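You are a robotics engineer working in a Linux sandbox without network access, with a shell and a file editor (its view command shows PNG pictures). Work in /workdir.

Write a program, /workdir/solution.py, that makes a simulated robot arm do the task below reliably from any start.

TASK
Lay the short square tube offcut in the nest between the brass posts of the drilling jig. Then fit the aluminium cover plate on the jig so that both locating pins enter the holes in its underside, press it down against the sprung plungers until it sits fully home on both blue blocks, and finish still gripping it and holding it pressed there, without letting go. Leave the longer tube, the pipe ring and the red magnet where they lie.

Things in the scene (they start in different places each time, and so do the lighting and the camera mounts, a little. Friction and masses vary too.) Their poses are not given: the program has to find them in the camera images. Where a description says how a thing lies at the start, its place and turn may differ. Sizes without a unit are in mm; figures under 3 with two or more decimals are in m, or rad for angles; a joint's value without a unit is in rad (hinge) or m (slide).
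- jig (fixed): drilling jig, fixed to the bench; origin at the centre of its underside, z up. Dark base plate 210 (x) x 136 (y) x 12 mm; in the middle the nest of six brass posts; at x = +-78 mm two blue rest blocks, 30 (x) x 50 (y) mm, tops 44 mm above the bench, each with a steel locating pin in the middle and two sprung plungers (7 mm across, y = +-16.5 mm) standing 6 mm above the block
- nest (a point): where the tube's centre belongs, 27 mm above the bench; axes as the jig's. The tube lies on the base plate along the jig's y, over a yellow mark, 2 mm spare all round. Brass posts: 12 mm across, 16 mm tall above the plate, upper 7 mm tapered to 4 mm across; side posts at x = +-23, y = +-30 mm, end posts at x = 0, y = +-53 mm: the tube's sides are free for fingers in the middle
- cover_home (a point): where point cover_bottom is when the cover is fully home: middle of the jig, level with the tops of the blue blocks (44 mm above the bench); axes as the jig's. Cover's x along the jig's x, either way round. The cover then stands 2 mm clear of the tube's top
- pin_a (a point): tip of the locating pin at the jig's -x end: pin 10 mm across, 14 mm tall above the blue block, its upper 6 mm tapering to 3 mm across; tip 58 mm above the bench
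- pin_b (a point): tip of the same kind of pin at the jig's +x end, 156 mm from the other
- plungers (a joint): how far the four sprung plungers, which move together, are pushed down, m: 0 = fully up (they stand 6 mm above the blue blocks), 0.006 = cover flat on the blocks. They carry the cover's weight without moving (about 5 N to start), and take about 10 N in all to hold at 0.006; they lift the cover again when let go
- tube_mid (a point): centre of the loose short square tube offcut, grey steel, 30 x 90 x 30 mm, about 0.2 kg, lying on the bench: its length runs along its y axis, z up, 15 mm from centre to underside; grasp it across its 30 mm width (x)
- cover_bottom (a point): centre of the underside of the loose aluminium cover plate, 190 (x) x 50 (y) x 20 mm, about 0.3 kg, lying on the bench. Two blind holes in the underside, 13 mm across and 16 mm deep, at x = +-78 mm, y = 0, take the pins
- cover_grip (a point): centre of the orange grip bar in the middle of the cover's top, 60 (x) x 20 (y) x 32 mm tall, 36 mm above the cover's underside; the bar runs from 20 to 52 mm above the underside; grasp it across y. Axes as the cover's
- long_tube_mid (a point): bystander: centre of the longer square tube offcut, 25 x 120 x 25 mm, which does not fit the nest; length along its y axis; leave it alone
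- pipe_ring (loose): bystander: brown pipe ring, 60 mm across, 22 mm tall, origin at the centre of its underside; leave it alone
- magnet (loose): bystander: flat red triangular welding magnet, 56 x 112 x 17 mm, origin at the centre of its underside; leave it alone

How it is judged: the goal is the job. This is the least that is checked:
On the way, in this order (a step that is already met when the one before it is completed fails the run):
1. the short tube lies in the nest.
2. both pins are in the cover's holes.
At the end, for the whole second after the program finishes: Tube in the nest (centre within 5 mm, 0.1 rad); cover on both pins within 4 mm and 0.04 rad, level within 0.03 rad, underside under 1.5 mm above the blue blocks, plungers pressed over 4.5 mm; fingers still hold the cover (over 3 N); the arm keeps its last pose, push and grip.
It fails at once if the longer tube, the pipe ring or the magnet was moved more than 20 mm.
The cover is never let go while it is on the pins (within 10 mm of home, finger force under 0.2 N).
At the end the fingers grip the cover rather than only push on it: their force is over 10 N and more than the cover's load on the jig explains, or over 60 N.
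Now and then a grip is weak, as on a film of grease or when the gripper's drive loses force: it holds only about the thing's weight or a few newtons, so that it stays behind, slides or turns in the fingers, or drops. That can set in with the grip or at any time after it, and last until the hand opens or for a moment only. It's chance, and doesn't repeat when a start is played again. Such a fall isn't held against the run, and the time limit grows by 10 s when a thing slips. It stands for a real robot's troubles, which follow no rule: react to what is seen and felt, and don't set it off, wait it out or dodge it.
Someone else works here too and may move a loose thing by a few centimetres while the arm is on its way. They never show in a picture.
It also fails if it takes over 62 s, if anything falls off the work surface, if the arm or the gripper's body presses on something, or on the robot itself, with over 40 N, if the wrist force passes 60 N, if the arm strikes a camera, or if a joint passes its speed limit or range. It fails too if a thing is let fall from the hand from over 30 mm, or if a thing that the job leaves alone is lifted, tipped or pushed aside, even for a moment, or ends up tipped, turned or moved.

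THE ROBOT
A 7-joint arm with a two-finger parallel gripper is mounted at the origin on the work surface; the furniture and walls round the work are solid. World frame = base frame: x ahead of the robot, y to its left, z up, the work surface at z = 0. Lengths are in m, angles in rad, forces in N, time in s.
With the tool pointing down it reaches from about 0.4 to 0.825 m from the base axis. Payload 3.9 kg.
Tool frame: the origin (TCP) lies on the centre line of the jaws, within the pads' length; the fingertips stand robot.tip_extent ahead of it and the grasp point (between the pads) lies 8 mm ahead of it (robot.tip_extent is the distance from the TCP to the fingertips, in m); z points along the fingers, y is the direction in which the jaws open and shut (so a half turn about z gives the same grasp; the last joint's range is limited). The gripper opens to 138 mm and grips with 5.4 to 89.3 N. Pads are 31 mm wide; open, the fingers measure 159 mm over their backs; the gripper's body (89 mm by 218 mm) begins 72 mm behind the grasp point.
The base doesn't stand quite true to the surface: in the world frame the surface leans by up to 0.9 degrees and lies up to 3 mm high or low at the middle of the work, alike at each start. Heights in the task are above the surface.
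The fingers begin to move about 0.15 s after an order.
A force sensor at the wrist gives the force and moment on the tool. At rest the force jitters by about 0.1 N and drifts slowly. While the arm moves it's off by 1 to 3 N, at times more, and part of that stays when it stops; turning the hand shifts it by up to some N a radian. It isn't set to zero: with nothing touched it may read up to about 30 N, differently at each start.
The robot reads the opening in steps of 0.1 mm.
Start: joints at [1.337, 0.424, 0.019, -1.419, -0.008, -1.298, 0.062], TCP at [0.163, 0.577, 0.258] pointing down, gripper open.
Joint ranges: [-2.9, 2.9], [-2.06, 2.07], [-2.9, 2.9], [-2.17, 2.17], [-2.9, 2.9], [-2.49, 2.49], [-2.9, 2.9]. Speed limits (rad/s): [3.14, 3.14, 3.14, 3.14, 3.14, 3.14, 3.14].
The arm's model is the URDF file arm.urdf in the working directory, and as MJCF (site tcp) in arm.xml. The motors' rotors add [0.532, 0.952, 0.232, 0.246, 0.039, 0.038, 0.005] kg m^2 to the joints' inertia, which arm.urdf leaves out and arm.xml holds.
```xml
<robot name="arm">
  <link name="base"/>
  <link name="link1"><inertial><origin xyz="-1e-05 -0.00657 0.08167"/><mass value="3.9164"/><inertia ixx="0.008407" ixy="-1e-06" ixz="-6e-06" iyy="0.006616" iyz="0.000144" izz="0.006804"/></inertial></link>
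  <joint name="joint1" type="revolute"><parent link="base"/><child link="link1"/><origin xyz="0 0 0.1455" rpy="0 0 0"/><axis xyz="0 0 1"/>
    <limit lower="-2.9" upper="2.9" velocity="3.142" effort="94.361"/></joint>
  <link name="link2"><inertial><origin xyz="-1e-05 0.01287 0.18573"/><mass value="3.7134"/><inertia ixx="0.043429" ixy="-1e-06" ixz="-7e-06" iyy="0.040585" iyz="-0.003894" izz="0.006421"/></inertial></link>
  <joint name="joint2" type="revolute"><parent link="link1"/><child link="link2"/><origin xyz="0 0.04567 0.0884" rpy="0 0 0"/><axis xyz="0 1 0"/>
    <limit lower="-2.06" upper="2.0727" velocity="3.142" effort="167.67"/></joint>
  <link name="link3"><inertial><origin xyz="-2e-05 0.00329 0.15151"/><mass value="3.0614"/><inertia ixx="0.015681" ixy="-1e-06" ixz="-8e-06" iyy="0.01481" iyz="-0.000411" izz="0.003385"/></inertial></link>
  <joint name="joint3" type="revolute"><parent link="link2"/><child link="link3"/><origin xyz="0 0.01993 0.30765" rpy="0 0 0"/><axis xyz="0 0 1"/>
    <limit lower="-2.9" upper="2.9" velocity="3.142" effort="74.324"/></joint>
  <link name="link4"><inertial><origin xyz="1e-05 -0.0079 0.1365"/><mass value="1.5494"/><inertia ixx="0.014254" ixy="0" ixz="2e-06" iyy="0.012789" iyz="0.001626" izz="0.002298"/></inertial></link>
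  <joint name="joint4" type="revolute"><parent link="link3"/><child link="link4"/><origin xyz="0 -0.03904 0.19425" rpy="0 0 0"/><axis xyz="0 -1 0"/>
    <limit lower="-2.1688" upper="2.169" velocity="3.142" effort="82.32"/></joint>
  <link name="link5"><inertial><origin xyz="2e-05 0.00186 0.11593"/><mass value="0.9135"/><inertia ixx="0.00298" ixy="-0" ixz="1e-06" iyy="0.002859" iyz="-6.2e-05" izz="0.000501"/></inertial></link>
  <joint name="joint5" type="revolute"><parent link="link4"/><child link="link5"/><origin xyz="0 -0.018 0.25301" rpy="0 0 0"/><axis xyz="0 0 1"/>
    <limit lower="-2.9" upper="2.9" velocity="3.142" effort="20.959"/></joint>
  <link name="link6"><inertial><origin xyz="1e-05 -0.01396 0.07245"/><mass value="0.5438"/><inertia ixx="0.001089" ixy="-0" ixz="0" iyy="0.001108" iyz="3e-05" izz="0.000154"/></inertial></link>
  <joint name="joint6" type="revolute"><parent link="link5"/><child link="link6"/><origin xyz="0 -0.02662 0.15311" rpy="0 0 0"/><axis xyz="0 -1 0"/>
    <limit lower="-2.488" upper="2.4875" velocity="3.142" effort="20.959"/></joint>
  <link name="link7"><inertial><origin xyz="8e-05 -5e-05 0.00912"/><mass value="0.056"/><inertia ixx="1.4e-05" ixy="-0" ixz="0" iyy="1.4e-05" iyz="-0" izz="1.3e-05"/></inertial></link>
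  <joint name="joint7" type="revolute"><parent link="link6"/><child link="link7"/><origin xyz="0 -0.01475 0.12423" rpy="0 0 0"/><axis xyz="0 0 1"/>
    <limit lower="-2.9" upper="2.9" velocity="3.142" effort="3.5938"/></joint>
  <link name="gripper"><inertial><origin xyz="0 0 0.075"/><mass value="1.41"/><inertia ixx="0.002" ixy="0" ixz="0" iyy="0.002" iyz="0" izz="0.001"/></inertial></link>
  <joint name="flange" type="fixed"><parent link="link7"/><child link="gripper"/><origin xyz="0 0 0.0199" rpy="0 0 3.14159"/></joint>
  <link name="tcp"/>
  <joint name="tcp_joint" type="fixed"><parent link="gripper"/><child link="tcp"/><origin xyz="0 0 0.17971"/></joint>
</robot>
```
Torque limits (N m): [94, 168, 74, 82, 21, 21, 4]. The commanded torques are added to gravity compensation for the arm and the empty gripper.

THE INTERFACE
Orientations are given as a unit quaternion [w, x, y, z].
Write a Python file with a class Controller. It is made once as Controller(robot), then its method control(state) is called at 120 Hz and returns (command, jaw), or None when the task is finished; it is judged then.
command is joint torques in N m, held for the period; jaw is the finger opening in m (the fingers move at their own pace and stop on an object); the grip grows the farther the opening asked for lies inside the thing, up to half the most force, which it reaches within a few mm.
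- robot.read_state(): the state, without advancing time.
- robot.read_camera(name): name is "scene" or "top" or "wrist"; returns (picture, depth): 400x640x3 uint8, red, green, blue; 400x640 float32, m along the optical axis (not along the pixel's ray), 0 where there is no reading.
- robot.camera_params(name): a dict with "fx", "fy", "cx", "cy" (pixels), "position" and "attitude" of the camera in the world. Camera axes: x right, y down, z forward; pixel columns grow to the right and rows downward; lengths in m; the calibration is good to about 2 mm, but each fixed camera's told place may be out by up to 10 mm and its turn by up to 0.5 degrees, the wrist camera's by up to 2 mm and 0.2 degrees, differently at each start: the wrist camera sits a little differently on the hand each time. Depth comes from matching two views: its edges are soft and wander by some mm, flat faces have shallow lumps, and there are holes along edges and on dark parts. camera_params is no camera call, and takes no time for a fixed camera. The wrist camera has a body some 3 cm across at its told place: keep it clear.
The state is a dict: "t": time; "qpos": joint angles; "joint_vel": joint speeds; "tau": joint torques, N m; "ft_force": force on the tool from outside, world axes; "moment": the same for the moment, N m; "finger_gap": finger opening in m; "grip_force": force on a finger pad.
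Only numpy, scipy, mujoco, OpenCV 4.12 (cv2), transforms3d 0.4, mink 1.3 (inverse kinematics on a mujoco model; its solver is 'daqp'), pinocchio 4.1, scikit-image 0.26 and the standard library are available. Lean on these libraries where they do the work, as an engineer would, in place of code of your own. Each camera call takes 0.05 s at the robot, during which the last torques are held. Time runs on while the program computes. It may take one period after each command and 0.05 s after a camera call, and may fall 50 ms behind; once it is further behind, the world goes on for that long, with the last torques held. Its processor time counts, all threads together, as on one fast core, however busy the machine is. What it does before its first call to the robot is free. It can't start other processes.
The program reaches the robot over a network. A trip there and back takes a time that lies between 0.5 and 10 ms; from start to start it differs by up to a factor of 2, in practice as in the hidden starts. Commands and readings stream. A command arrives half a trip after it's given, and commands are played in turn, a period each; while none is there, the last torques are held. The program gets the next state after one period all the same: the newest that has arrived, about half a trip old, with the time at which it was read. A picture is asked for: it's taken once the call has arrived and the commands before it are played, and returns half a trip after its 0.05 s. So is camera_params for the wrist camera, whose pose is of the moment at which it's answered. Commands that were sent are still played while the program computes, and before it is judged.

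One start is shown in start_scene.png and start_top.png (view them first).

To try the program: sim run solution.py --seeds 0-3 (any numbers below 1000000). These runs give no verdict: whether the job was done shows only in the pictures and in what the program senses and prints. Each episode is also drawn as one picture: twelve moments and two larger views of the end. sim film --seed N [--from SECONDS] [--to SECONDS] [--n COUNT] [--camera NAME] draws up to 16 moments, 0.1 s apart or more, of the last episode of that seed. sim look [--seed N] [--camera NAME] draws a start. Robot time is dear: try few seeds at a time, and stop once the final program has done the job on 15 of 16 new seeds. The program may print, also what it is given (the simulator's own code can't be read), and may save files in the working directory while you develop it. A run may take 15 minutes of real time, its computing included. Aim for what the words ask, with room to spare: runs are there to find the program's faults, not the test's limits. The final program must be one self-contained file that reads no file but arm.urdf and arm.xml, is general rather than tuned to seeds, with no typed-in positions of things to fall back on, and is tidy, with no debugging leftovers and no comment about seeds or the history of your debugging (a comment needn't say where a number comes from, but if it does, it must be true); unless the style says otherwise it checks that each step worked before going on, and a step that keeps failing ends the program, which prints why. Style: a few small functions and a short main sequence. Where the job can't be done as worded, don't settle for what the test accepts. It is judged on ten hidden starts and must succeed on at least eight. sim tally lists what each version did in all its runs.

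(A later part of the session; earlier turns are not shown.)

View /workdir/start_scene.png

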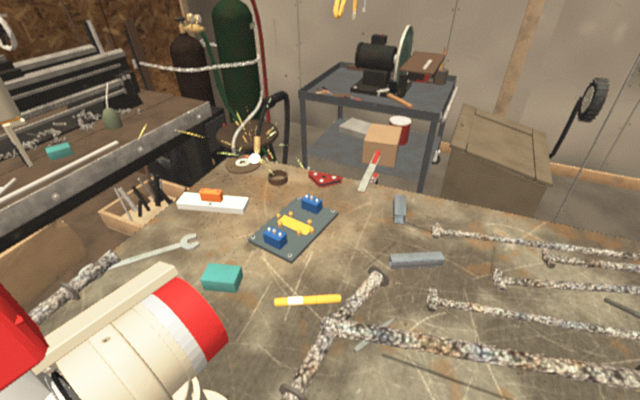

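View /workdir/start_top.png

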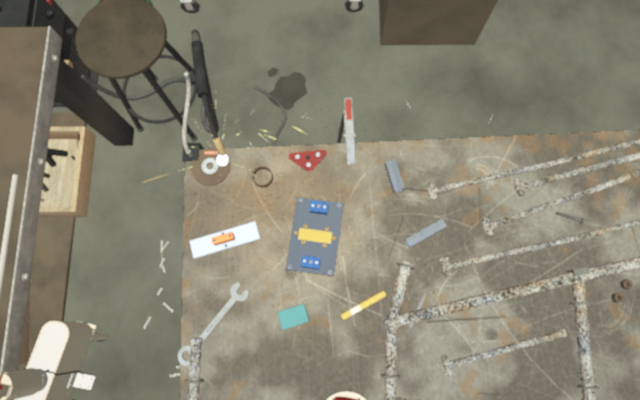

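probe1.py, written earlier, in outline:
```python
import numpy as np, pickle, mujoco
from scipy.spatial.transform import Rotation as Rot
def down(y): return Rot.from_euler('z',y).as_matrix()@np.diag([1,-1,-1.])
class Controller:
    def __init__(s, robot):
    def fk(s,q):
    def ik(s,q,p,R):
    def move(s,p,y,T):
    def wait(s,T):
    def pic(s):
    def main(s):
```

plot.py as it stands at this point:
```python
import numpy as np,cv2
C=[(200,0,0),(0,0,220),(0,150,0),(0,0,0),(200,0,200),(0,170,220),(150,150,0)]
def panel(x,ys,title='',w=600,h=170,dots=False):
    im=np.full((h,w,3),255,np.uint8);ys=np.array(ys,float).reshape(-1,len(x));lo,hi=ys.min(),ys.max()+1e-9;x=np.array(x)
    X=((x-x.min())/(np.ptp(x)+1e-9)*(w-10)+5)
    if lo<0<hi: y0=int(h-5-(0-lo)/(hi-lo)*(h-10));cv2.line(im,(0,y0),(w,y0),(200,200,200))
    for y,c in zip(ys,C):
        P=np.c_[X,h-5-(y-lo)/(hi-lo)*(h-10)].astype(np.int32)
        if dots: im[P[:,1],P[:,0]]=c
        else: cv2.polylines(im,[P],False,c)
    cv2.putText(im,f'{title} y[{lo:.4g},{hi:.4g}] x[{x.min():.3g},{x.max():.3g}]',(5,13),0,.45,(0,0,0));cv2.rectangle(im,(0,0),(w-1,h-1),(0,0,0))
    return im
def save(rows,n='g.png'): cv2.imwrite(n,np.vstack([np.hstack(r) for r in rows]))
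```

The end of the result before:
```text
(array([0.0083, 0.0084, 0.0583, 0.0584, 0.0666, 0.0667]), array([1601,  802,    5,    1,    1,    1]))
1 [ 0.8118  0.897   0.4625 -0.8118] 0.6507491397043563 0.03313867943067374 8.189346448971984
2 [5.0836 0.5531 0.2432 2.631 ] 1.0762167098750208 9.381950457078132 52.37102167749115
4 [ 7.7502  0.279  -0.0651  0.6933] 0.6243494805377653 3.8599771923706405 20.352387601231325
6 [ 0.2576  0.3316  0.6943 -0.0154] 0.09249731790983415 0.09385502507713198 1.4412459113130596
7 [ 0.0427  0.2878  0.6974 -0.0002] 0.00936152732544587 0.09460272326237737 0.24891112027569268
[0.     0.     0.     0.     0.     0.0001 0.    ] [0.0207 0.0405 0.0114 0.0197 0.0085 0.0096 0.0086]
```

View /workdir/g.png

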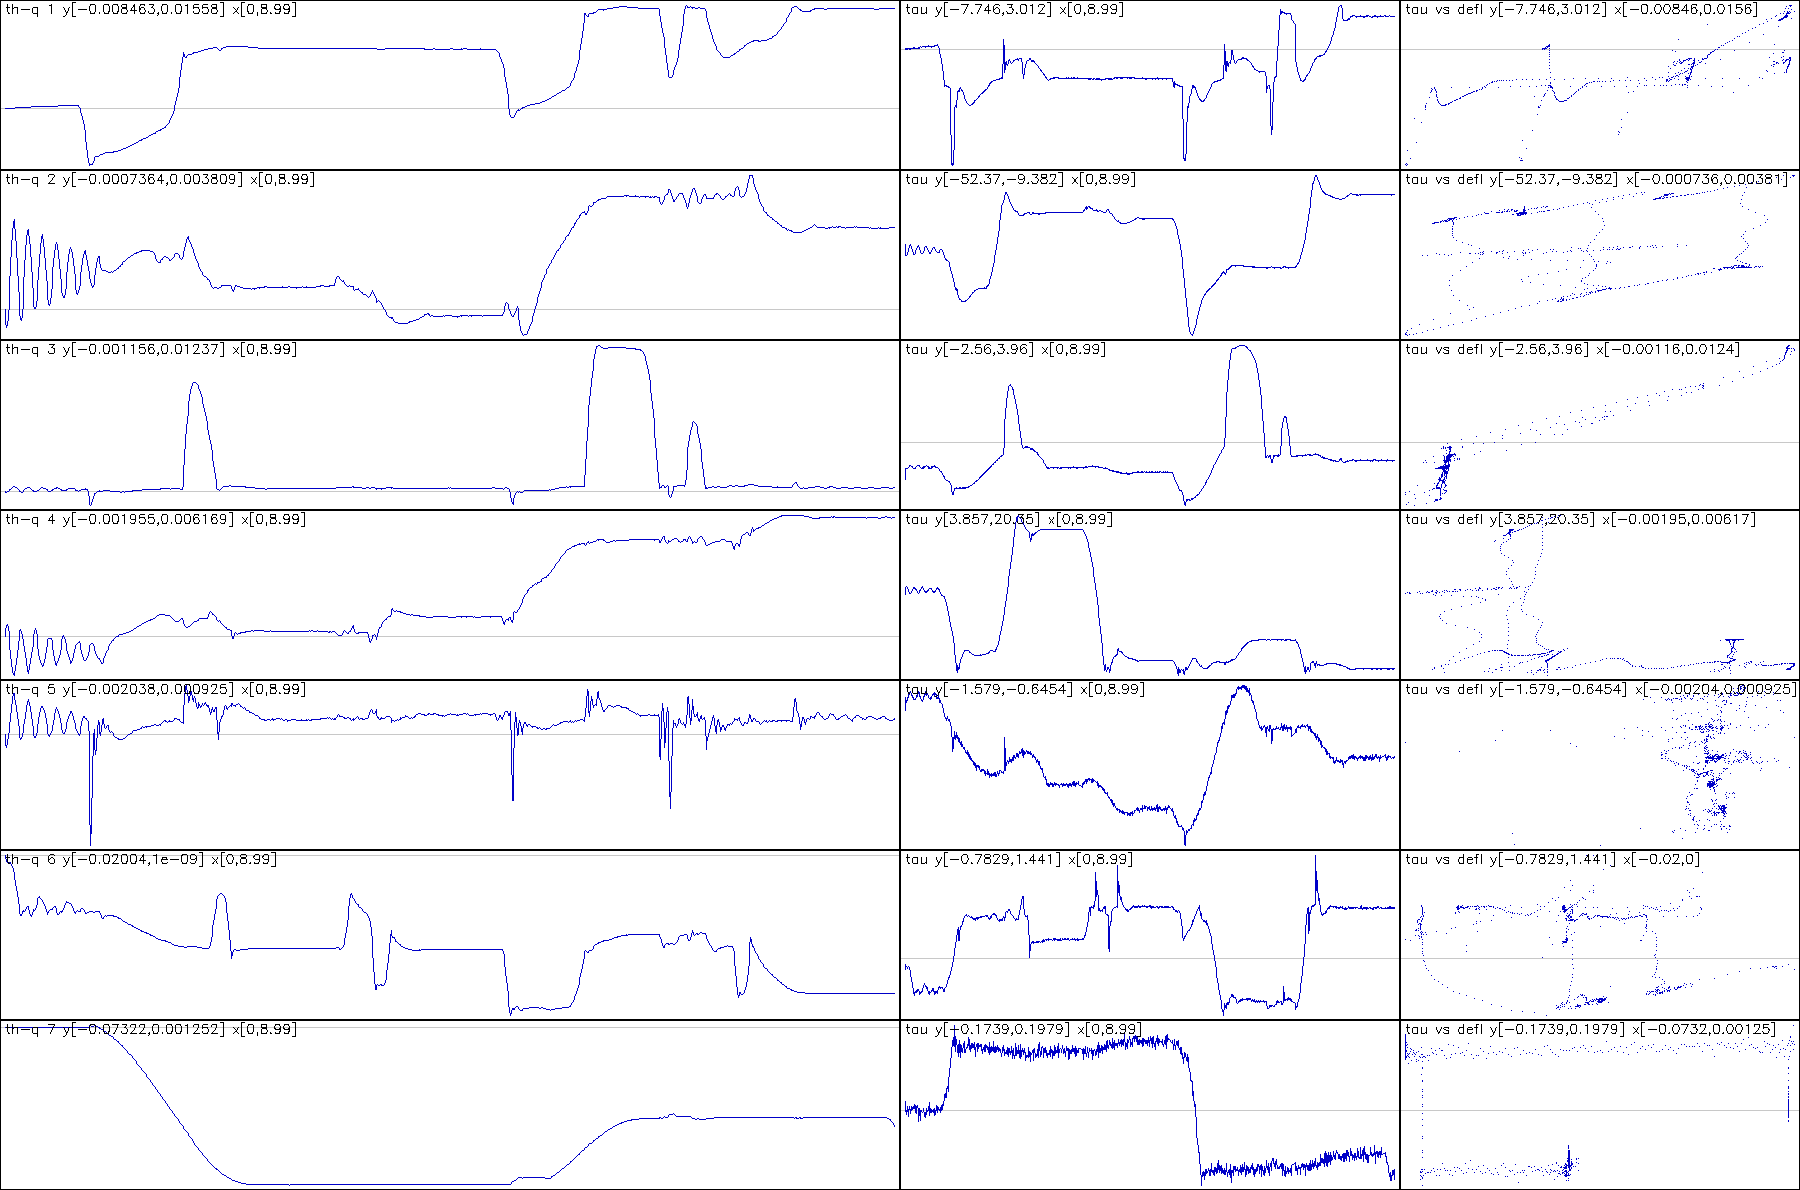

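```bash
cd /workdir; cat > v3.py <<'E'
import pickle,numpy as np,cv2,mujoco
from transforms3d.quaternions import quat2mat
np.set_printoptions(precision=4,suppress=True,linewidth=170)
log,pics=pickle.load(open('d/p1.pkl','rb'));L=np.array(log)
m=mujoco.MjModel.from_xml_path('arm.xml');d=mujoco.MjData(m)
q=L[:,15:22];v=L[:,22:29];fb=L[:,29:36]-L[:,36:43];G=[]
for x in q: d.qpos[:]=x;mujoco.mj_forward(m,d);G.append(d.qfrc_bias.copy())
G=np.array(G)
for j in (0,1,3,5,6):
    k=abs(v[:,j])>.08;s=np.sign(v[k,j])
    for A in (np.c_[s,v[k,j],np.ones(k.sum())],np.c_[s,v[k,j],np.ones(k.sum()),s*abs(G[k,j])]):
        x=np.linalg.lstsq(A,fb[k,j],rcond=None)[0];print(j+1,x,np.std(A@x-fb[k,j]).round(3),abs(G[k,j]).min().round(1),abs(G[k,j]).max().round(1))
for n,((im,z),c,st) in enumerate(pics):
    vv,u=np.indices(z.shape);D=np.dstack([(u-c['cx'])/c['fx'],(vv-c['cy'])/c['fy'],z*0+1])@quat2mat(c['attitude']).T
    P=D*z[...,None]+c['position'];p=P[(z>0)&(abs(P[...,2])<.02)];k=np.ones(len(p),bool);A=np.c_[p[:,0]-.55,p[:,1],p[:,0]*0+1]
    for th in(.008,.004,.003,.002,.002,.002):
        w=np.linalg.lstsq(A[k],p[k,2],rcond=None)[0];r=p[:,2]-A@w;k=abs(r)<th
    H=P[...,2]-(w[0]*(P[...,0]-.55)+w[1]*P[...,1]+w[2])
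    print(n,'plane',w,r[k].std().round(5))
    hsv=cv2.cvtColor(im,cv2.COLOR_RGB2HSV)
    if 2<=n<=5:
        y=(abs(hsv[...,0]-28.)<4)&(hsv[...,1]>180)&(hsv[...,2]>180)&(abs(H-.012)<.003)&(np.hypot(P[...,0]-.5,P[...,1]-0)<.08)
        print('  yellow',cv2.minAreaRect((P[y][:,:2]*1000).astype('f4')),np.median(H[y]))
        b=(abs(hsv[...,0]-108.)<10)&(hsv[...,1]>100)&(H>.041)&(z>0)
        nn,lab,stt,_=cv2.connectedComponentsWithStats(b.astype('u1'))
        for i in range(1,nn):
            if stt[i,4]>200: r=cv2.minAreaRect((P[lab==i][:,:2]*1000).astype('f4'));print('  blue',np.r_[r[0],r[1],r[2]],np.median(H[lab==i]))
E
python v3.py
cat > mock.py <<'E'
"""local drive-train model: elastic joints with play, motor friction, delay"""
import numpy as np,mujoco,collections
class Mock:
    tip_extent=.019
    def __init__(s,trip=.01,fs=1,ks=1,floor=None):
        s.m=mujoco.MjModel.from_xml_path('arm.xml');s.Jm=s.m.dof_armature.copy();s.m.dof_armature[:]=[0,0,0,0,.002,.002,.0005];s.m.dof_damping[:]=[3,3,2,2,.4,.4,.05]
        s.m.opt.timestep=s.h=1/2400;s.d=mujoco.MjData(s.m);s.g=mujoco.MjData(s.m)
        s.d.qpos[:]=[1.337,.424,.019,-1.419,-.008,-1.298,.062];s.K=np.array([3000,5000,2500,3000,600,600,100.])*ks;s.B=np.array([.005,.005,.006,.005,.004,.0035,.002])
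        s.F=np.array([2.0,12,5,7,.8,.62,.14])*fs;s.V=np.array([.9,.5,.5,.3,.3,.3,.29]);s.w=np.zeros(7)
        mujoco.mj_forward(s.m,s.d);G=s.d.qfrc_bias;s.th=s.d.qpos+G/s.K+np.sign(G)*s.B
        s.n=max(1,int(trip/s.h));s.buf=collections.deque(maxlen=s.n);s.floor=floor;s.f=np.zeros(3);s.snap();s.J=np.zeros((3,7))
    def snap(s): s.buf.append(dict(t=s.d.time,qpos=s.d.qpos+np.random.randn(7)*2e-5,joint_vel=s.w+np.random.randn(7)*7e-4,ft_force=s.f.copy(),moment=np.zeros(3),finger_gap=.1,grip_force=0.))
    def read_state(s): return s.buf[0]
    def step(s,tau):
        s.g.qpos[:]=s.d.qpos;mujoco.mj_forward(s.m,s.g);u=tau+s.g.qfrc_bias;mujoco.mj_jacSite(s.m,s.g,s.J,None,0)
        for i in range(20):
            x=s.th-s.d.qpos;sp=s.K*(x-np.clip(x,-s.B,s.B));dm=s.m.dof_damping*s.w
            if s.floor: s.f[2]=s.floor(s.d.site_xpos[0,2],(s.J@s.d.qvel)[2])
            s.d.qfrc_applied[:]=sp+dm+np.clip(-30*(s.d.qvel-s.w),-1,1)*[.15,0,0,0,0,0,0]+s.J.T@s.f
            w=s.w+s.h*(u-sp-dm+s.m.dof_damping*s.d.qvel-s.V*s.w)/s.Jm;s.w=w-np.clip(w,-s.F*s.h/s.Jm,s.F*s.h/s.Jm);s.th=s.th+s.h*s.w
            mujoco.mj_step(s.m,s.d);s.snap()
E
```

```text
1 [ 1.4003  0.5125 -1.4003] 0.957 0.0 0.0
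1 [ 1.4003  0.5125 -1.4003  0.    ] 0.957 0.0 0.0
2 [12.4314  0.6441  0.1745] 1.682 23.7 41.5
2 [ 4.8827  0.3623 -0.3181  0.2506] 1.151 23.7 41.5
4 [7.0105 0.2192 0.2998] 0.6 10.4 12.8
4 [ 8.6575  0.0926  0.3133 -0.1359] 0.595 10.4 12.8
6 [0.6808 0.5341 0.0011] 0.15 0.0 0.1
6 [ 0.8061  0.4069  0.0324 -1.9868] 0.141 0.0 0.1
7 [ 0.1384  0.2953 -0.0005] 0.013 0.0 0.0
7 [    0.1432     0.2959     0.0006 -8911.5505] 0.013 0.0 0.0
0 plane [ 0.0014 -0.0047 -0.0009] 0.00076
1 plane [ 0.0015 -0.0047 -0.0009] 0.00071
2 plane [ 0.0027 -0.0048  0.    ] 0.00076
  yellow ((487.2626953125, 12.543254852294922), (91.72341918945312, 32.159690856933594), 73.58264923095703) 0.012493875244584101
  blue [562.1881  -9.7643  49.589   28.4763  71.946 ] 0.04404136548217708
  blue [413.1891  34.4042  48.1285  29.6765  73.0411] 0.04408787371899018
3 plane [ 0.0022 -0.005   0.0001] 0.00071
  yellow ((487.0355224609375, 10.979511260986328), (92.24678802490234, 32.22361755371094), 73.83526611328125) 0.012389318407556152
  blue [561.91   -11.0714  48.6728  29.0167  73.3694] 0.044050325197450724
  blue [437.7756  26.0942  47.858   68.892   73.5976] 0.044010888802642374
4 plane [-0.0013 -0.0062 -0.0001] 0.00071
  yellow ((487.47796630859375, 9.182079315185547), (92.02725982666016, 31.602827072143555), 73.52947998046875) 0.012423431379967485
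  blue [562.0236 -11.9831  49.8748  29.9913  72.702 ] 0.044002341867322756
  blue [416.7759  31.0451  49.2003  37.7308  71.4495] 0.043987506595206435
5 plane [ 0.0035 -0.0084  0.0002] 0.00071
  yellow ((488.5692443847656, 11.721107482910156), (92.39387512207031, 31.917659759521484), 73.54046630859375) 0.012404569943242495
  blue [562.7836 -10.9722  50.579   29.4219  73.6981] 0.044012744696145883
  blue [413.9969  33.4323  49.4416  30.4988  72.3536] 0.04397259740822749
6 plane [ 0.0034 -0.0086 -0.0005] 0.00072
7 plane [ 0.0033 -0.0086 -0.0004] 0.00069
8 plane [ 0.0033 -0.0086 -0.0004] 0.00069
```

```bash
cd /workdir; cat > tune.py <<'E'
import numpy as np,mujoco,sys
from mock import Mock
from probe1 import Controller as P, down
from plot import *
from multiprocessing import Pool
np.set_printoptions(precision=2,suppress=True,linewidth=170)
def run(a):
    KP,KD,c,e0,ki,trip,fs,ks,pl=a
    r=Mock(trip,fs,ks);s=P(r);s.q=r.d.qpos.copy();s.v=np.zeros(7);s.a=np.zeros(7);errs=[];lg=[]
    def main():
        for p,y,T in [((.5,.35,.2),0,1.6),((.5,.35,.12),0,.7),((.5,.352,.04),0,1),((.495,.008,.12),-.3,1.6),((.498,.006,.12),-.3,.4),((.498,.006,.09),-.3,1.5),((.695,-.17,.15),-1.87,1.5),((.695,-.17,.03),-1.87,1.2)]:
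            yield from s.move(p,y,T); yield from s.wait(.35)
            errs.append((r.d.site_xpos[0]-p)*1000)
    I=np.zeros(7);F0=np.array([2.3,4.8,3.5,4.,.55,.62,.14]);V=np.array([.9,.5,.5,.3,.3,.3,.29])
    for _ in main():
        st=r.read_state()
        s.d.qpos[:]=s.q; s.d.qvel[:]=s.v; s.d.qacc[:]=s.a; mujoco.mj_inverse(s.m,s.d); ff=s.d.qfrc_inverse.copy()
        F=F0+.25*abs(r.g.qfrc_bias);e=s.q-s.v*.012-st['qpos']
        I=np.clip(I+ki*F*np.clip(e/e0,-1,1)/120-I*2/120,-.4*F,.4*F)
        tau=ff+KP*e+KD*(s.v-st['joint_vel'])+V*s.v+c*F*np.clip((e+s.v*.12)/e0,-1,1)+I
        r.step(tau);lg.append(np.r_[r.d.time,(r.d.site_xpos[0]-s.fk(s.q)[0])*1000,e,r.w])
    L=np.array(lg)
    if pl: save([[panel(L[:,0],L[:,1:4].T,w=900),panel(L[:,0],L[:,1:4].T,w=900)]]+[[panel(L[:,0],L[:,4+j],w=900),panel(L[:,0],L[:,11+j],w=900)] for j in range(7)])
    return np.r_[abs(np.array(errs)).max(0),L[:,1:4].std(0),abs(L[:,1:4]).max(0),np.diff(L[:,11:],axis=0).std(0)*100]
if __name__=='__main__':
    A=[]
    for KP,KD in [([600,900,300,300,60,60,8.],[35,55,16,16,2.5,2.5,.25]),([600,1500,300,600,60,60,8.],[30,60,14,22,2,2,.15]),([350,1200,250,500,50,50,8.],[25,50,12,16,1.8,1.8,.1])]:
        for c,e0,ki in[(.8,.001,2),(.8,.002,2),(.9,.002,1)]:
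            for trip,fs,ks in[(.004,1.15,1),(.014,.85,1),(.014,1,1.5)]:
                A.append((np.array(KP),np.array(KD),c,e0,ki,trip,fs,ks,0))
    for a,x in zip(A,Pool(4).map(run,A)): print(a[0][:2],a[2:8],x)
E
OMP_NUM_THREADS=1 python tune.py
```

```text
[600. 900.] (0.8, 0.001, 2, 0.004, 1.15, 1) [ 1.7   2.32  0.71  2.32  2.27  1.67 10.62 10.67  8.5   0.7   0.47  0.16  1.02  0.51  2.42  0.86]
[600. 900.] (0.8, 0.001, 2, 0.014, 0.85, 1) [ 6.96  7.85  0.77  3.53  5.47  2.22  9.27 15.29  9.45  3.24  7.47  1.75  4.93  5.34  8.95  1.68]
[600. 900.] (0.8, 0.001, 2, 0.014, 1, 1.5) [ 2.56  6.34  0.66  2.57  4.27  1.67  7.3  14.08  6.18  3.76 11.77  1.76  7.11  8.97 16.34  2.16]
[600. 900.] (0.8, 0.002, 2, 0.004, 1.15, 1) [ 2.3   2.35  1.06  2.28  2.33  1.65 10.05  8.02  6.44  0.84  0.46  0.24  0.99  0.39  2.13  0.87]
[600. 900.] (0.8, 0.002, 2, 0.014, 0.85, 1) [ 3.36 10.4   1.87  3.13  5.36  1.78 10.38 15.79  6.74  3.4   7.07  1.2   4.54  4.72  7.51  1.64]
[600. 900.] (0.8, 0.002, 2, 0.014, 1, 1.5) [ 2.27  7.53  1.09  3.43  4.13  2.52 15.06 11.66 10.15  3.36 10.99  1.86 15.17 11.86 29.43  3.17]
[600. 900.] (0.9, 0.002, 1, 0.004, 1.15, 1) [1.77 5.38 1.39 1.75 2.31 1.19 8.96 6.12 3.72 0.91 0.4  0.08 0.75 0.47 1.69 0.87]
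[600. 900.] (0.9, 0.002, 1, 0.014, 0.85, 1) [ 2.09  9.98  0.89  2.49  4.89  1.64  8.93 13.39  7.29  3.2   6.8   1.29  5.58  5.8   8.33  1.88]
[600. 900.] (0.9, 0.002, 1, 0.014, 1, 1.5) [6.95e+02 1.37e+02 1.44e+03 2.31e+02 6.31e+01 4.39e+02 1.19e+03 6.17e+02 1.44e+03 2.95e+10 2.82e+09 1.01e+14 3.50e+14 5.58e+12 3.02e+13 1.14e+06]
[ 600. 1500.] (0.8, 0.001, 2, 0.004, 1.15, 1) [0.88 2.32 0.95 1.52 2.1  0.98 4.73 7.4  4.22 0.84 0.47 0.15 0.95 0.61 2.08 0.91]
[ 600. 1500.] (0.8, 0.001, 2, 0.014, 0.85, 1) [7.38e+02 4.36e+02 1.44e+03 2.39e+02 7.19e+01 4.43e+02 1.28e+03 8.49e+02 1.44e+03 4.16e+07 1.19e+08 1.36e+11 1.21e+16 1.12e+10 1.78e+10 2.24e+06]
[ 600. 1500.] (0.8, 0.001, 2, 0.014, 1, 1.5) [6.95e+02 1.37e+02 1.44e+03 2.67e+02 7.20e+01 5.09e+02 1.27e+03 1.30e+03 1.44e+03 4.54e+11 8.93e+12 3.54e+16 6.43e+23 4.03e+13 5.77e+14 2.20e+06]
[ 600. 1500.] (0.8, 0.002, 2, 0.004, 1.15, 1) [0.79 2.87 1.1  1.74 2.02 0.97 5.39 7.79 4.23 0.82 0.43 0.15 0.91 0.46 2.09 0.89]
[ 600. 1500.] (0.8, 0.002, 2, 0.014, 0.85, 1) [6.95e+02 1.37e+02 1.44e+03 2.63e+02 6.69e+01 4.98e+02 1.31e+03 1.05e+03 1.44e+03 1.25e+08 1.75e+09 8.21e+12 1.03e+20 2.44e+11 3.64e+11 2.13e+06]
[ 600. 1500.] (0.8, 0.002, 2, 0.014, 1, 1.5) [6.95e+02 1.37e+02 1.44e+03 2.69e+02 6.52e+01 4.98e+02 1.82e+03 5.96e+02 1.44e+03 6.55e+10 8.76e+12 4.83e+15 1.55e+22 4.20e+13 5.58e+13 1.19e+06]
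[ 600. 1500.] (0.9, 0.002, 1, 0.004, 1.15, 1) [2.59 3.03 1.21 1.42 1.89 0.77 4.95 6.48 3.18 0.76 0.38 0.13 0.74 0.47 1.42 0.86]
[ 600. 1500.] (0.9, 0.002, 1, 0.014, 0.85, 1) [ 5.31 14.04  1.78  2.91  6.3   1.55  9.04 16.    6.75  3.54  8.31  2.25  9.85  8.42 21.51  2.43]
[ 600. 1500.] (0.9, 0.002, 1, 0.014, 1, 1.5) [6.95e+02 1.37e+02 1.44e+03 2.57e+02 6.70e+01 4.96e+02 1.05e+03 9.69e+02 1.44e+03 9.19e+10 7.48e+12 3.56e+15 2.47e+22 3.53e+13 5.03e+13 1.73e+06]
[ 350. 1200.] (0.8, 0.001, 2, 0.004, 1.15, 1) [1.5  5.14 0.66 1.98 1.71 1.41 7.71 5.94 6.17 0.65 0.52 0.   1.06 0.39 2.51 0.91]
[ 350. 1200.] (0.8, 0.001, 2, 0.014, 0.85, 1) [ 2.36  6.07  1.17  3.58  3.83  2.06 10.41 10.13  8.35  1.62  3.25  0.67  4.28  2.31  6.6   1.51]
[ 350. 1200.] (0.8, 0.001, 2, 0.014, 1, 1.5) [ 1.74  4.83  0.64  2.38  3.16  1.52  7.27  9.65  7.    2.12  9.11  1.63  7.07  5.55 11.99  1.48]
[ 350. 1200.] (0.8, 0.002, 2, 0.004, 1.15, 1) [2.93 4.99 1.08 1.92 1.92 1.29 6.69 7.17 4.43 0.66 0.48 0.14 0.99 0.39 2.4  0.88]
[ 350. 1200.] (0.8, 0.002, 2, 0.014, 0.85, 1) [ 3.18  5.61  1.36  3.23  3.07  2.04 11.    8.57  8.65  1.48  4.03  0.4   3.8   1.64  6.39  1.32]
[ 350. 1200.] (0.8, 0.002, 2, 0.014, 1, 1.5) [ 4.1   3.74  1.    2.7   2.61  1.62  8.06  7.08  6.55  1.76  8.79  1.44  6.47  5.49 13.66  1.52]
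[ 350. 1200.] (0.9, 0.002, 1, 0.004, 1.15, 1) [2.25 2.35 1.21 1.5  1.56 0.87 6.04 6.16 3.59 0.62 0.39 0.07 0.78 0.35 1.54 0.85]
[ 350. 1200.] (0.9, 0.002, 1, 0.014, 0.85, 1) [2.66 7.35 0.93 2.54 2.59 1.3  8.29 8.36 5.97 1.36 4.17 0.46 4.21 1.88 6.18 1.07]
[ 350. 1200.] (0.9, 0.002, 1, 0.014, 1, 1.5) [ 2.57  4.07  1.24  2.26  2.42  1.29  7.08  6.67  5.56  2.09  9.33  1.72  6.48  5.83 13.51  1.67]
WARNING: Nan, Inf or huge value in QACC at DOF 3. The simulation is unstable. Time = 10.3500.

WARNING: Nan, Inf or huge value in QACC at DOF 4. The simulation is unstable. Time = 10.7425.

WARNING: Nan, Inf or huge value in QACC at DOF 0. The simulation is unstable. Time = 10.8896.

WARNING: Nan, Inf or huge value in QACC at DOF 2. The simulation is unstable. Time = 10.3342.

WARNING: Nan, Inf or huge value in QACC at DOF 6. The simulation is unstable. Time = 10.2100.

WARNING: Nan, Inf or huge value in QACC at DOF 4. The simulation is unstable. Time = 10.3175.
```

```bash
cd /workdir; cat > v4.py <<'E'
import pickle,numpy as np,mujoco
from plot import *
from mock import Mock
from probe1 import *
log,pics=pickle.load(open('d/p1.pkl','rb'));L=np.array(log)
m=mujoco.MjModel.from_xml_path('arm.xml');d=mujoco.MjData(m);G=[]
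for x in L[:,15:22]: d.qpos[:]=x;mujoco.mj_forward(m,d);G.append(d.qfrc_bias.copy())
y=L[:,43];u=L[:,29];k=np.arange(10,2000)
print('lag fit',np.linalg.lstsq(np.array([u[k-i] for i in range(5)]).T,y[k],rcond=None)[0].round(2))
r=Mock(.006);r.d.qpos[:]=L[0,15:22];r.th=r.d.qpos+G[0]/r.K+np.sign(G[0])*r.B;r.th[0]=r.d.qpos[0]-.003;r.buf.clear();r.snap();M=[]
for l in L[:1000]:
    st=r.read_state();r.step(l[36:43]+KP*(l[1:8]-st['qpos'])+KD*(l[8:15]-st['joint_vel']));M.append(np.r_[st['qpos'],st['joint_vel']])
M=np.array(M);L=L[:1000];t=np.arange(1000)/120
save([[panel(t,[L[:,1+j]-L[:,15+j],L[:,1+j]-M[:,j]],f'e{j+1}',w=950,h=200),panel(t,[L[:,22+j]-L[:,8+j],M[:,7+j]-L[:,8+j]],w=950,h=200)] for j in range(6)])
E
python v4.py
```

View /workdir/g.png

```text
lag fit [ 0.8   0.55 -0.54 -0.07  0.13]
```

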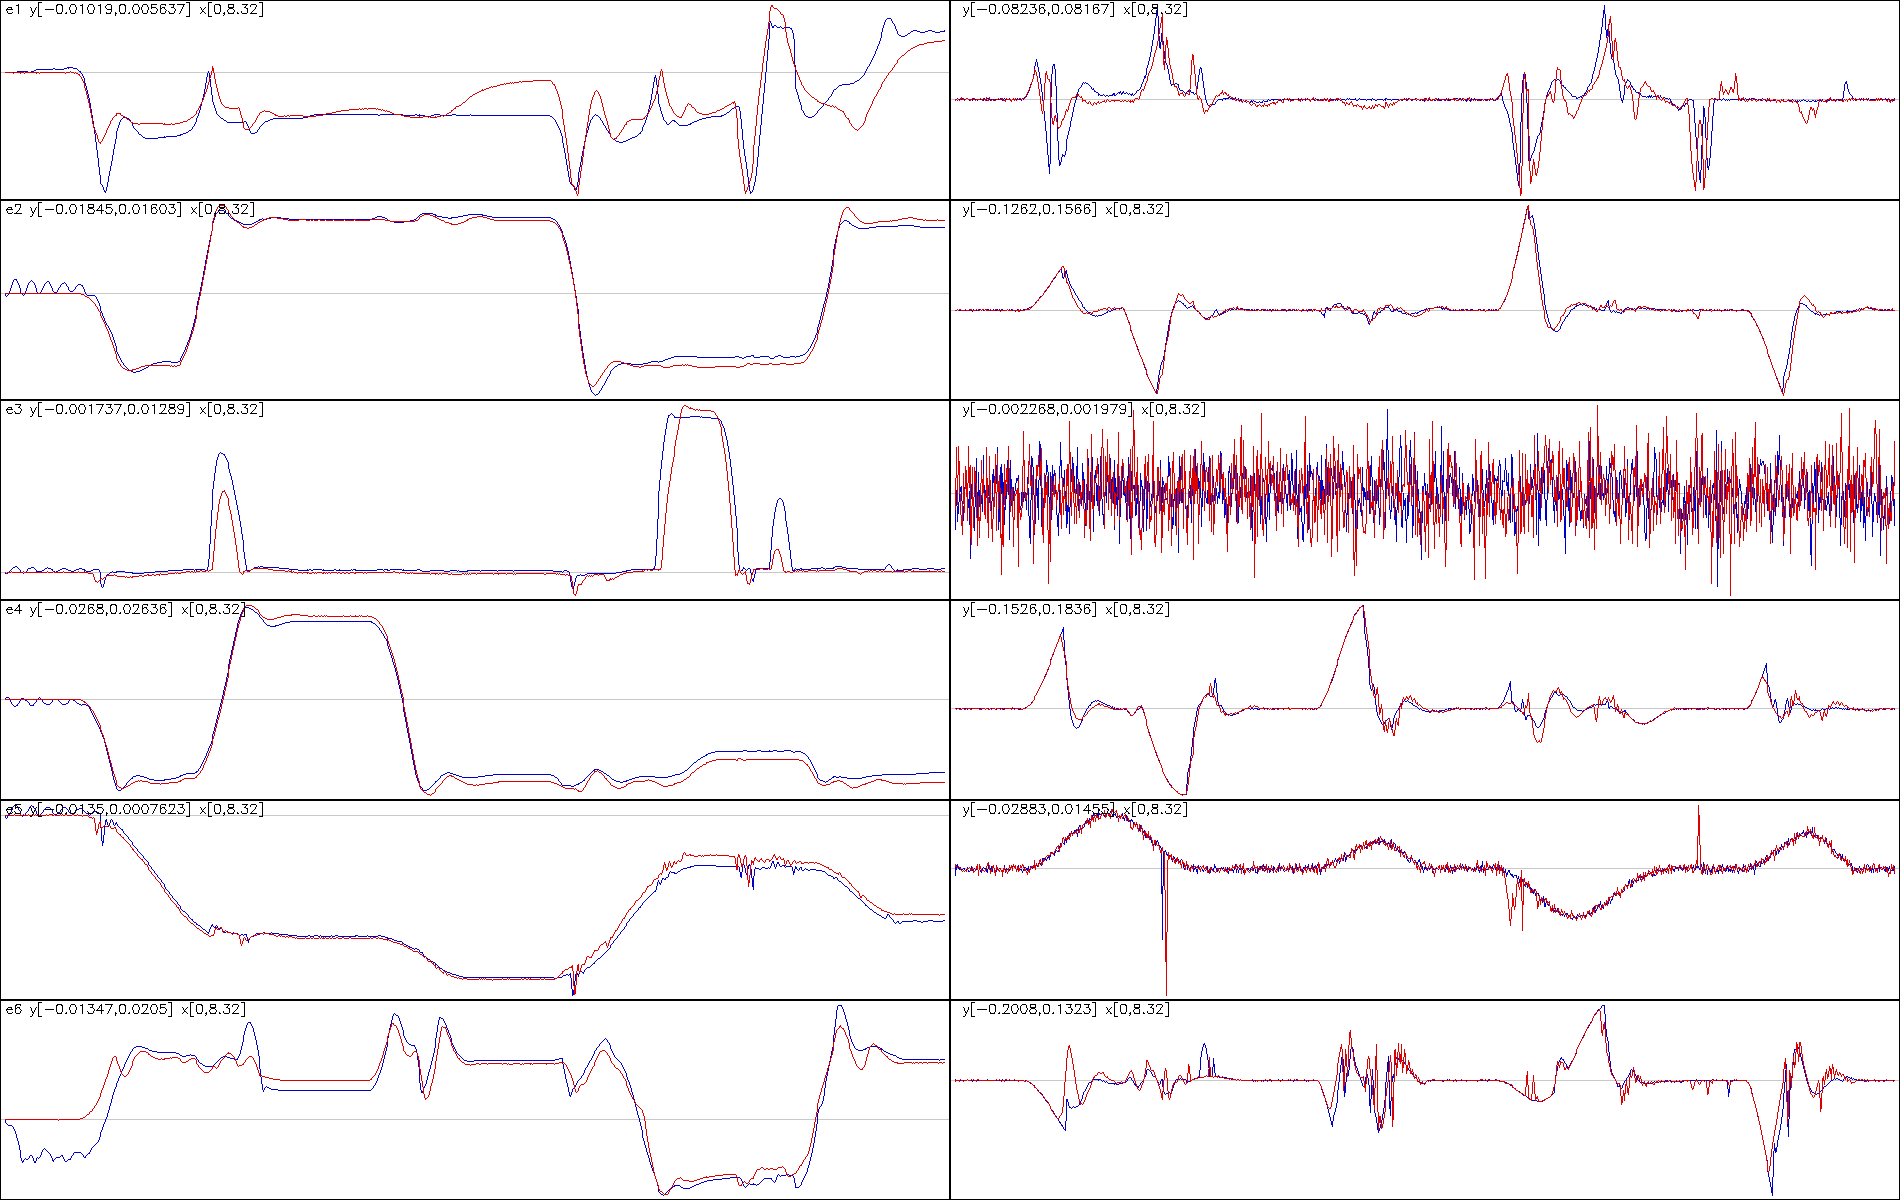

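```bash
cd /workdir; sed -i 's/np.clip(-30\*(s.d.qvel-s.w),-1,1)\*\[.15,0,0,0,0,0,0\]/s.pre/; s/floor=None):/floor=None,pre=.2):\n        s.pre=np.r_[pre,0,0,0,0,0,0]/; s/s.F=np.array(\[2.0,12,5,7,.8,.62,.14\])\*fs/s.F0=np.array([2.3,4.8,4.5,4,.55,.64,.14])*fs/; s/u=tau+s.g.qfrc_bias;/u=tau+s.g.qfrc_bias;s.F=s.F0*(1+np.array([0,.052,0,.062,.4,0,0])*abs(s.g.qfrc_bias));/' mock.py
cat > tune.py <<'E'
import numpy as np,mujoco,sys
from mock import Mock
from probe1 import Controller as P, down
from plot import *
from multiprocessing import Pool
np.set_printoptions(precision=2,suppress=True,linewidth=190)
def run(a):
    (kp,kd,c,e0,ki,al,tv,leak),(trip,fs,ks,pre),pl=a
    KP=kp*np.array([600,1200,300,450,50,50,6.]);KD=kd*np.array([25,45,11,13,1.8,1.8,.1])
    r=Mock(trip,fs,ks,pre=pre);s=P(r);s.q=r.d.qpos.copy();s.v=np.zeros(7);s.a=np.zeros(7);errs=[];lg=[]
    def main():
        for p,y,T in [((.5,.35,.2),0,1.6),((.5,.35,.12),0,.7),((.5,.352,.04),0,1),((.495,.008,.12),-.3,1.6),((.498,.006,.12),-.3,.4),((.498,.006,.09),-.3,1.5),((.695,-.17,.15),-1.87,1.5),((.695,-.17,.03),-1.87,1.2)]:
            yield from s.move(p,y,T); yield from s.wait(.3)
            for _ in s.wait(.1):
                errs.append((r.d.site_xpos[0]-p)*1000);yield
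    I=np.zeros(7);F0=np.array([2.3,4.8,3.5,4.,.55,.62,.14]);V=np.array([.9,.5,.5,.3,.3,.3,.29]);th=s.q.copy()
    for _ in main():
        st=r.read_state()
        s.d.qpos[:]=s.q; s.d.qvel[:]=s.v; s.d.qacc[:]=s.a; mujoco.mj_inverse(s.m,s.d); ff=s.d.qfrc_inverse.copy()
        th=th+st['joint_vel']/120;th+=al/120*(st['qpos']-th)
        F=F0+.25*abs(r.g.qfrc_bias);e=s.q-s.v*.01-th
        I=np.clip(I+ki*F*np.clip(e/e0,-1,1)/120-I*leak/120,-.4*F,.4*F)
        tau=ff+KP*e+KD*(s.v-st['joint_vel'])+V*s.v+c*F*np.clip((e+s.v*tv)/e0,-1,1)+I
        r.step(tau);lg.append(np.r_[r.d.time,(r.d.site_xpos[0]-s.fk(s.q)[0])*1000,s.q-st['qpos'],r.w])
        if abs(r.w).max()>6: return np.ones(10)*99
    L=np.array(lg)
    if pl: save([[panel(L[:,0],L[:,1:4].T,w=900),panel(L[:,0],L[:,1:4].T,w=900)]]+[[panel(L[:,0],L[:,4+j],w=900),panel(L[:,0],L[:,11+j],w=900)] for j in range(7)])
    return np.r_[abs(np.array(errs)).max(0),np.sqrt((np.array(errs)**2).mean(0)),L[:,1:4].std(0),np.diff(L[:,11:17],axis=0).std()*100]
W=[(.004,1.2,1,.2),(.014,.8,1,-.2),(.012,1,1.3,0.05)]
if __name__=='__main__':
    G=[(kp,1,c,e0,ki,al,.15,2) for kp in(.7,1.2) for c,e0,ki in[(.7,.002,2),(.85,.003,1.5),(.7,.002,0)] for al in(4,8,16)]
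    A=[(g,w,0) for g in G for w in W];X=np.array(Pool(4).map(run,A)).reshape(len(G),3,-1)
    for g,x in zip(G,X): print(g,x.max(0))
E
time OMP_NUM_THREADS=1 python tune.py
```

```text
(0.7, 1, 0.7, 0.002, 2, 4, 0.15, 2) [3.73 7.06 1.73 1.49 3.68 1.01 2.86 3.44 1.98 7.05]
(0.7, 1, 0.7, 0.002, 2, 8, 0.15, 2) [ 3.04  5.1   1.84  1.39  3.09  1.08  3.02  3.69  2.31 11.6 ]
(0.7, 1, 0.7, 0.002, 2, 16, 0.15, 2) [ 5.22 10.85  1.71  2.17  5.75  1.13  3.17  6.41  2.39  5.35]
(0.7, 1, 0.85, 0.003, 1.5, 4, 0.15, 2) [2.94 6.82 2.05 1.28 3.35 1.15 2.59 3.25 1.79 6.51]
(0.7, 1, 0.85, 0.003, 1.5, 8, 0.15, 2) [3.29 8.27 1.92 1.29 3.09 1.24 2.68 3.92 2.08 6.67]
(0.7, 1, 0.85, 0.003, 1.5, 16, 0.15, 2) [ 7.19 11.61  1.93  3.3   6.2   1.22  3.27  7.15  2.02  6.33]
(0.7, 1, 0.7, 0.002, 0, 4, 0.15, 2) [7.22 9.04 9.91 4.12 4.05 5.72 3.58 3.58 4.08 4.87]
(0.7, 1, 0.7, 0.002, 0, 8, 0.15, 2) [ 6.72  6.6  10.02  4.1   3.27  5.8   3.6   3.33  4.08  4.63]
(0.7, 1, 0.7, 0.002, 0, 16, 0.15, 2) [ 6.35  4.52 10.01  3.95  2.88  5.79  3.61  3.19  4.08  2.94]
(1.2, 1, 0.7, 0.002, 2, 4, 0.15, 2) [ 2.72  7.1   1.34  1.17  3.    0.75  2.34  3.27  1.61 10.32]
(1.2, 1, 0.7, 0.002, 2, 8, 0.15, 2) [ 5.86 18.89  1.67  2.71  7.63  0.9   3.84  8.35  2.15 10.19]
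(1.2, 1, 0.7, 0.002, 2, 16, 0.15, 2) [99. 99. 99. 99. 99. 99. 99. 99. 99. 99.]
(1.2, 1, 0.85, 0.003, 1.5, 4, 0.15, 2) [99. 99. 99. 99. 99. 99. 99. 99. 99. 99.]
(1.2, 1, 0.85, 0.003, 1.5, 8, 0.15, 2) [99. 99. 99. 99. 99. 99. 99. 99. 99. 99.]
(1.2, 1, 0.85, 0.003, 1.5, 16, 0.15, 2) [99. 99. 99. 99. 99. 99. 99. 99. 99. 99.]
(1.2, 1, 0.7, 0.002, 0, 4, 0.15, 2) [99. 99. 99. 99. 99. 99. 99. 99. 99. 99.]
(1.2, 1, 0.7, 0.002, 0, 8, 0.15, 2) [99. 99. 99. 99. 99. 99. 99. 99. 99. 99.]
(1.2, 1, 0.7, 0.002, 0, 16, 0.15, 2) [99. 99. 99. 99. 99. 99. 99. 99. 99. 99.]

real	0m14.963s
user	0m49.923s
sys	0m0.146s
```

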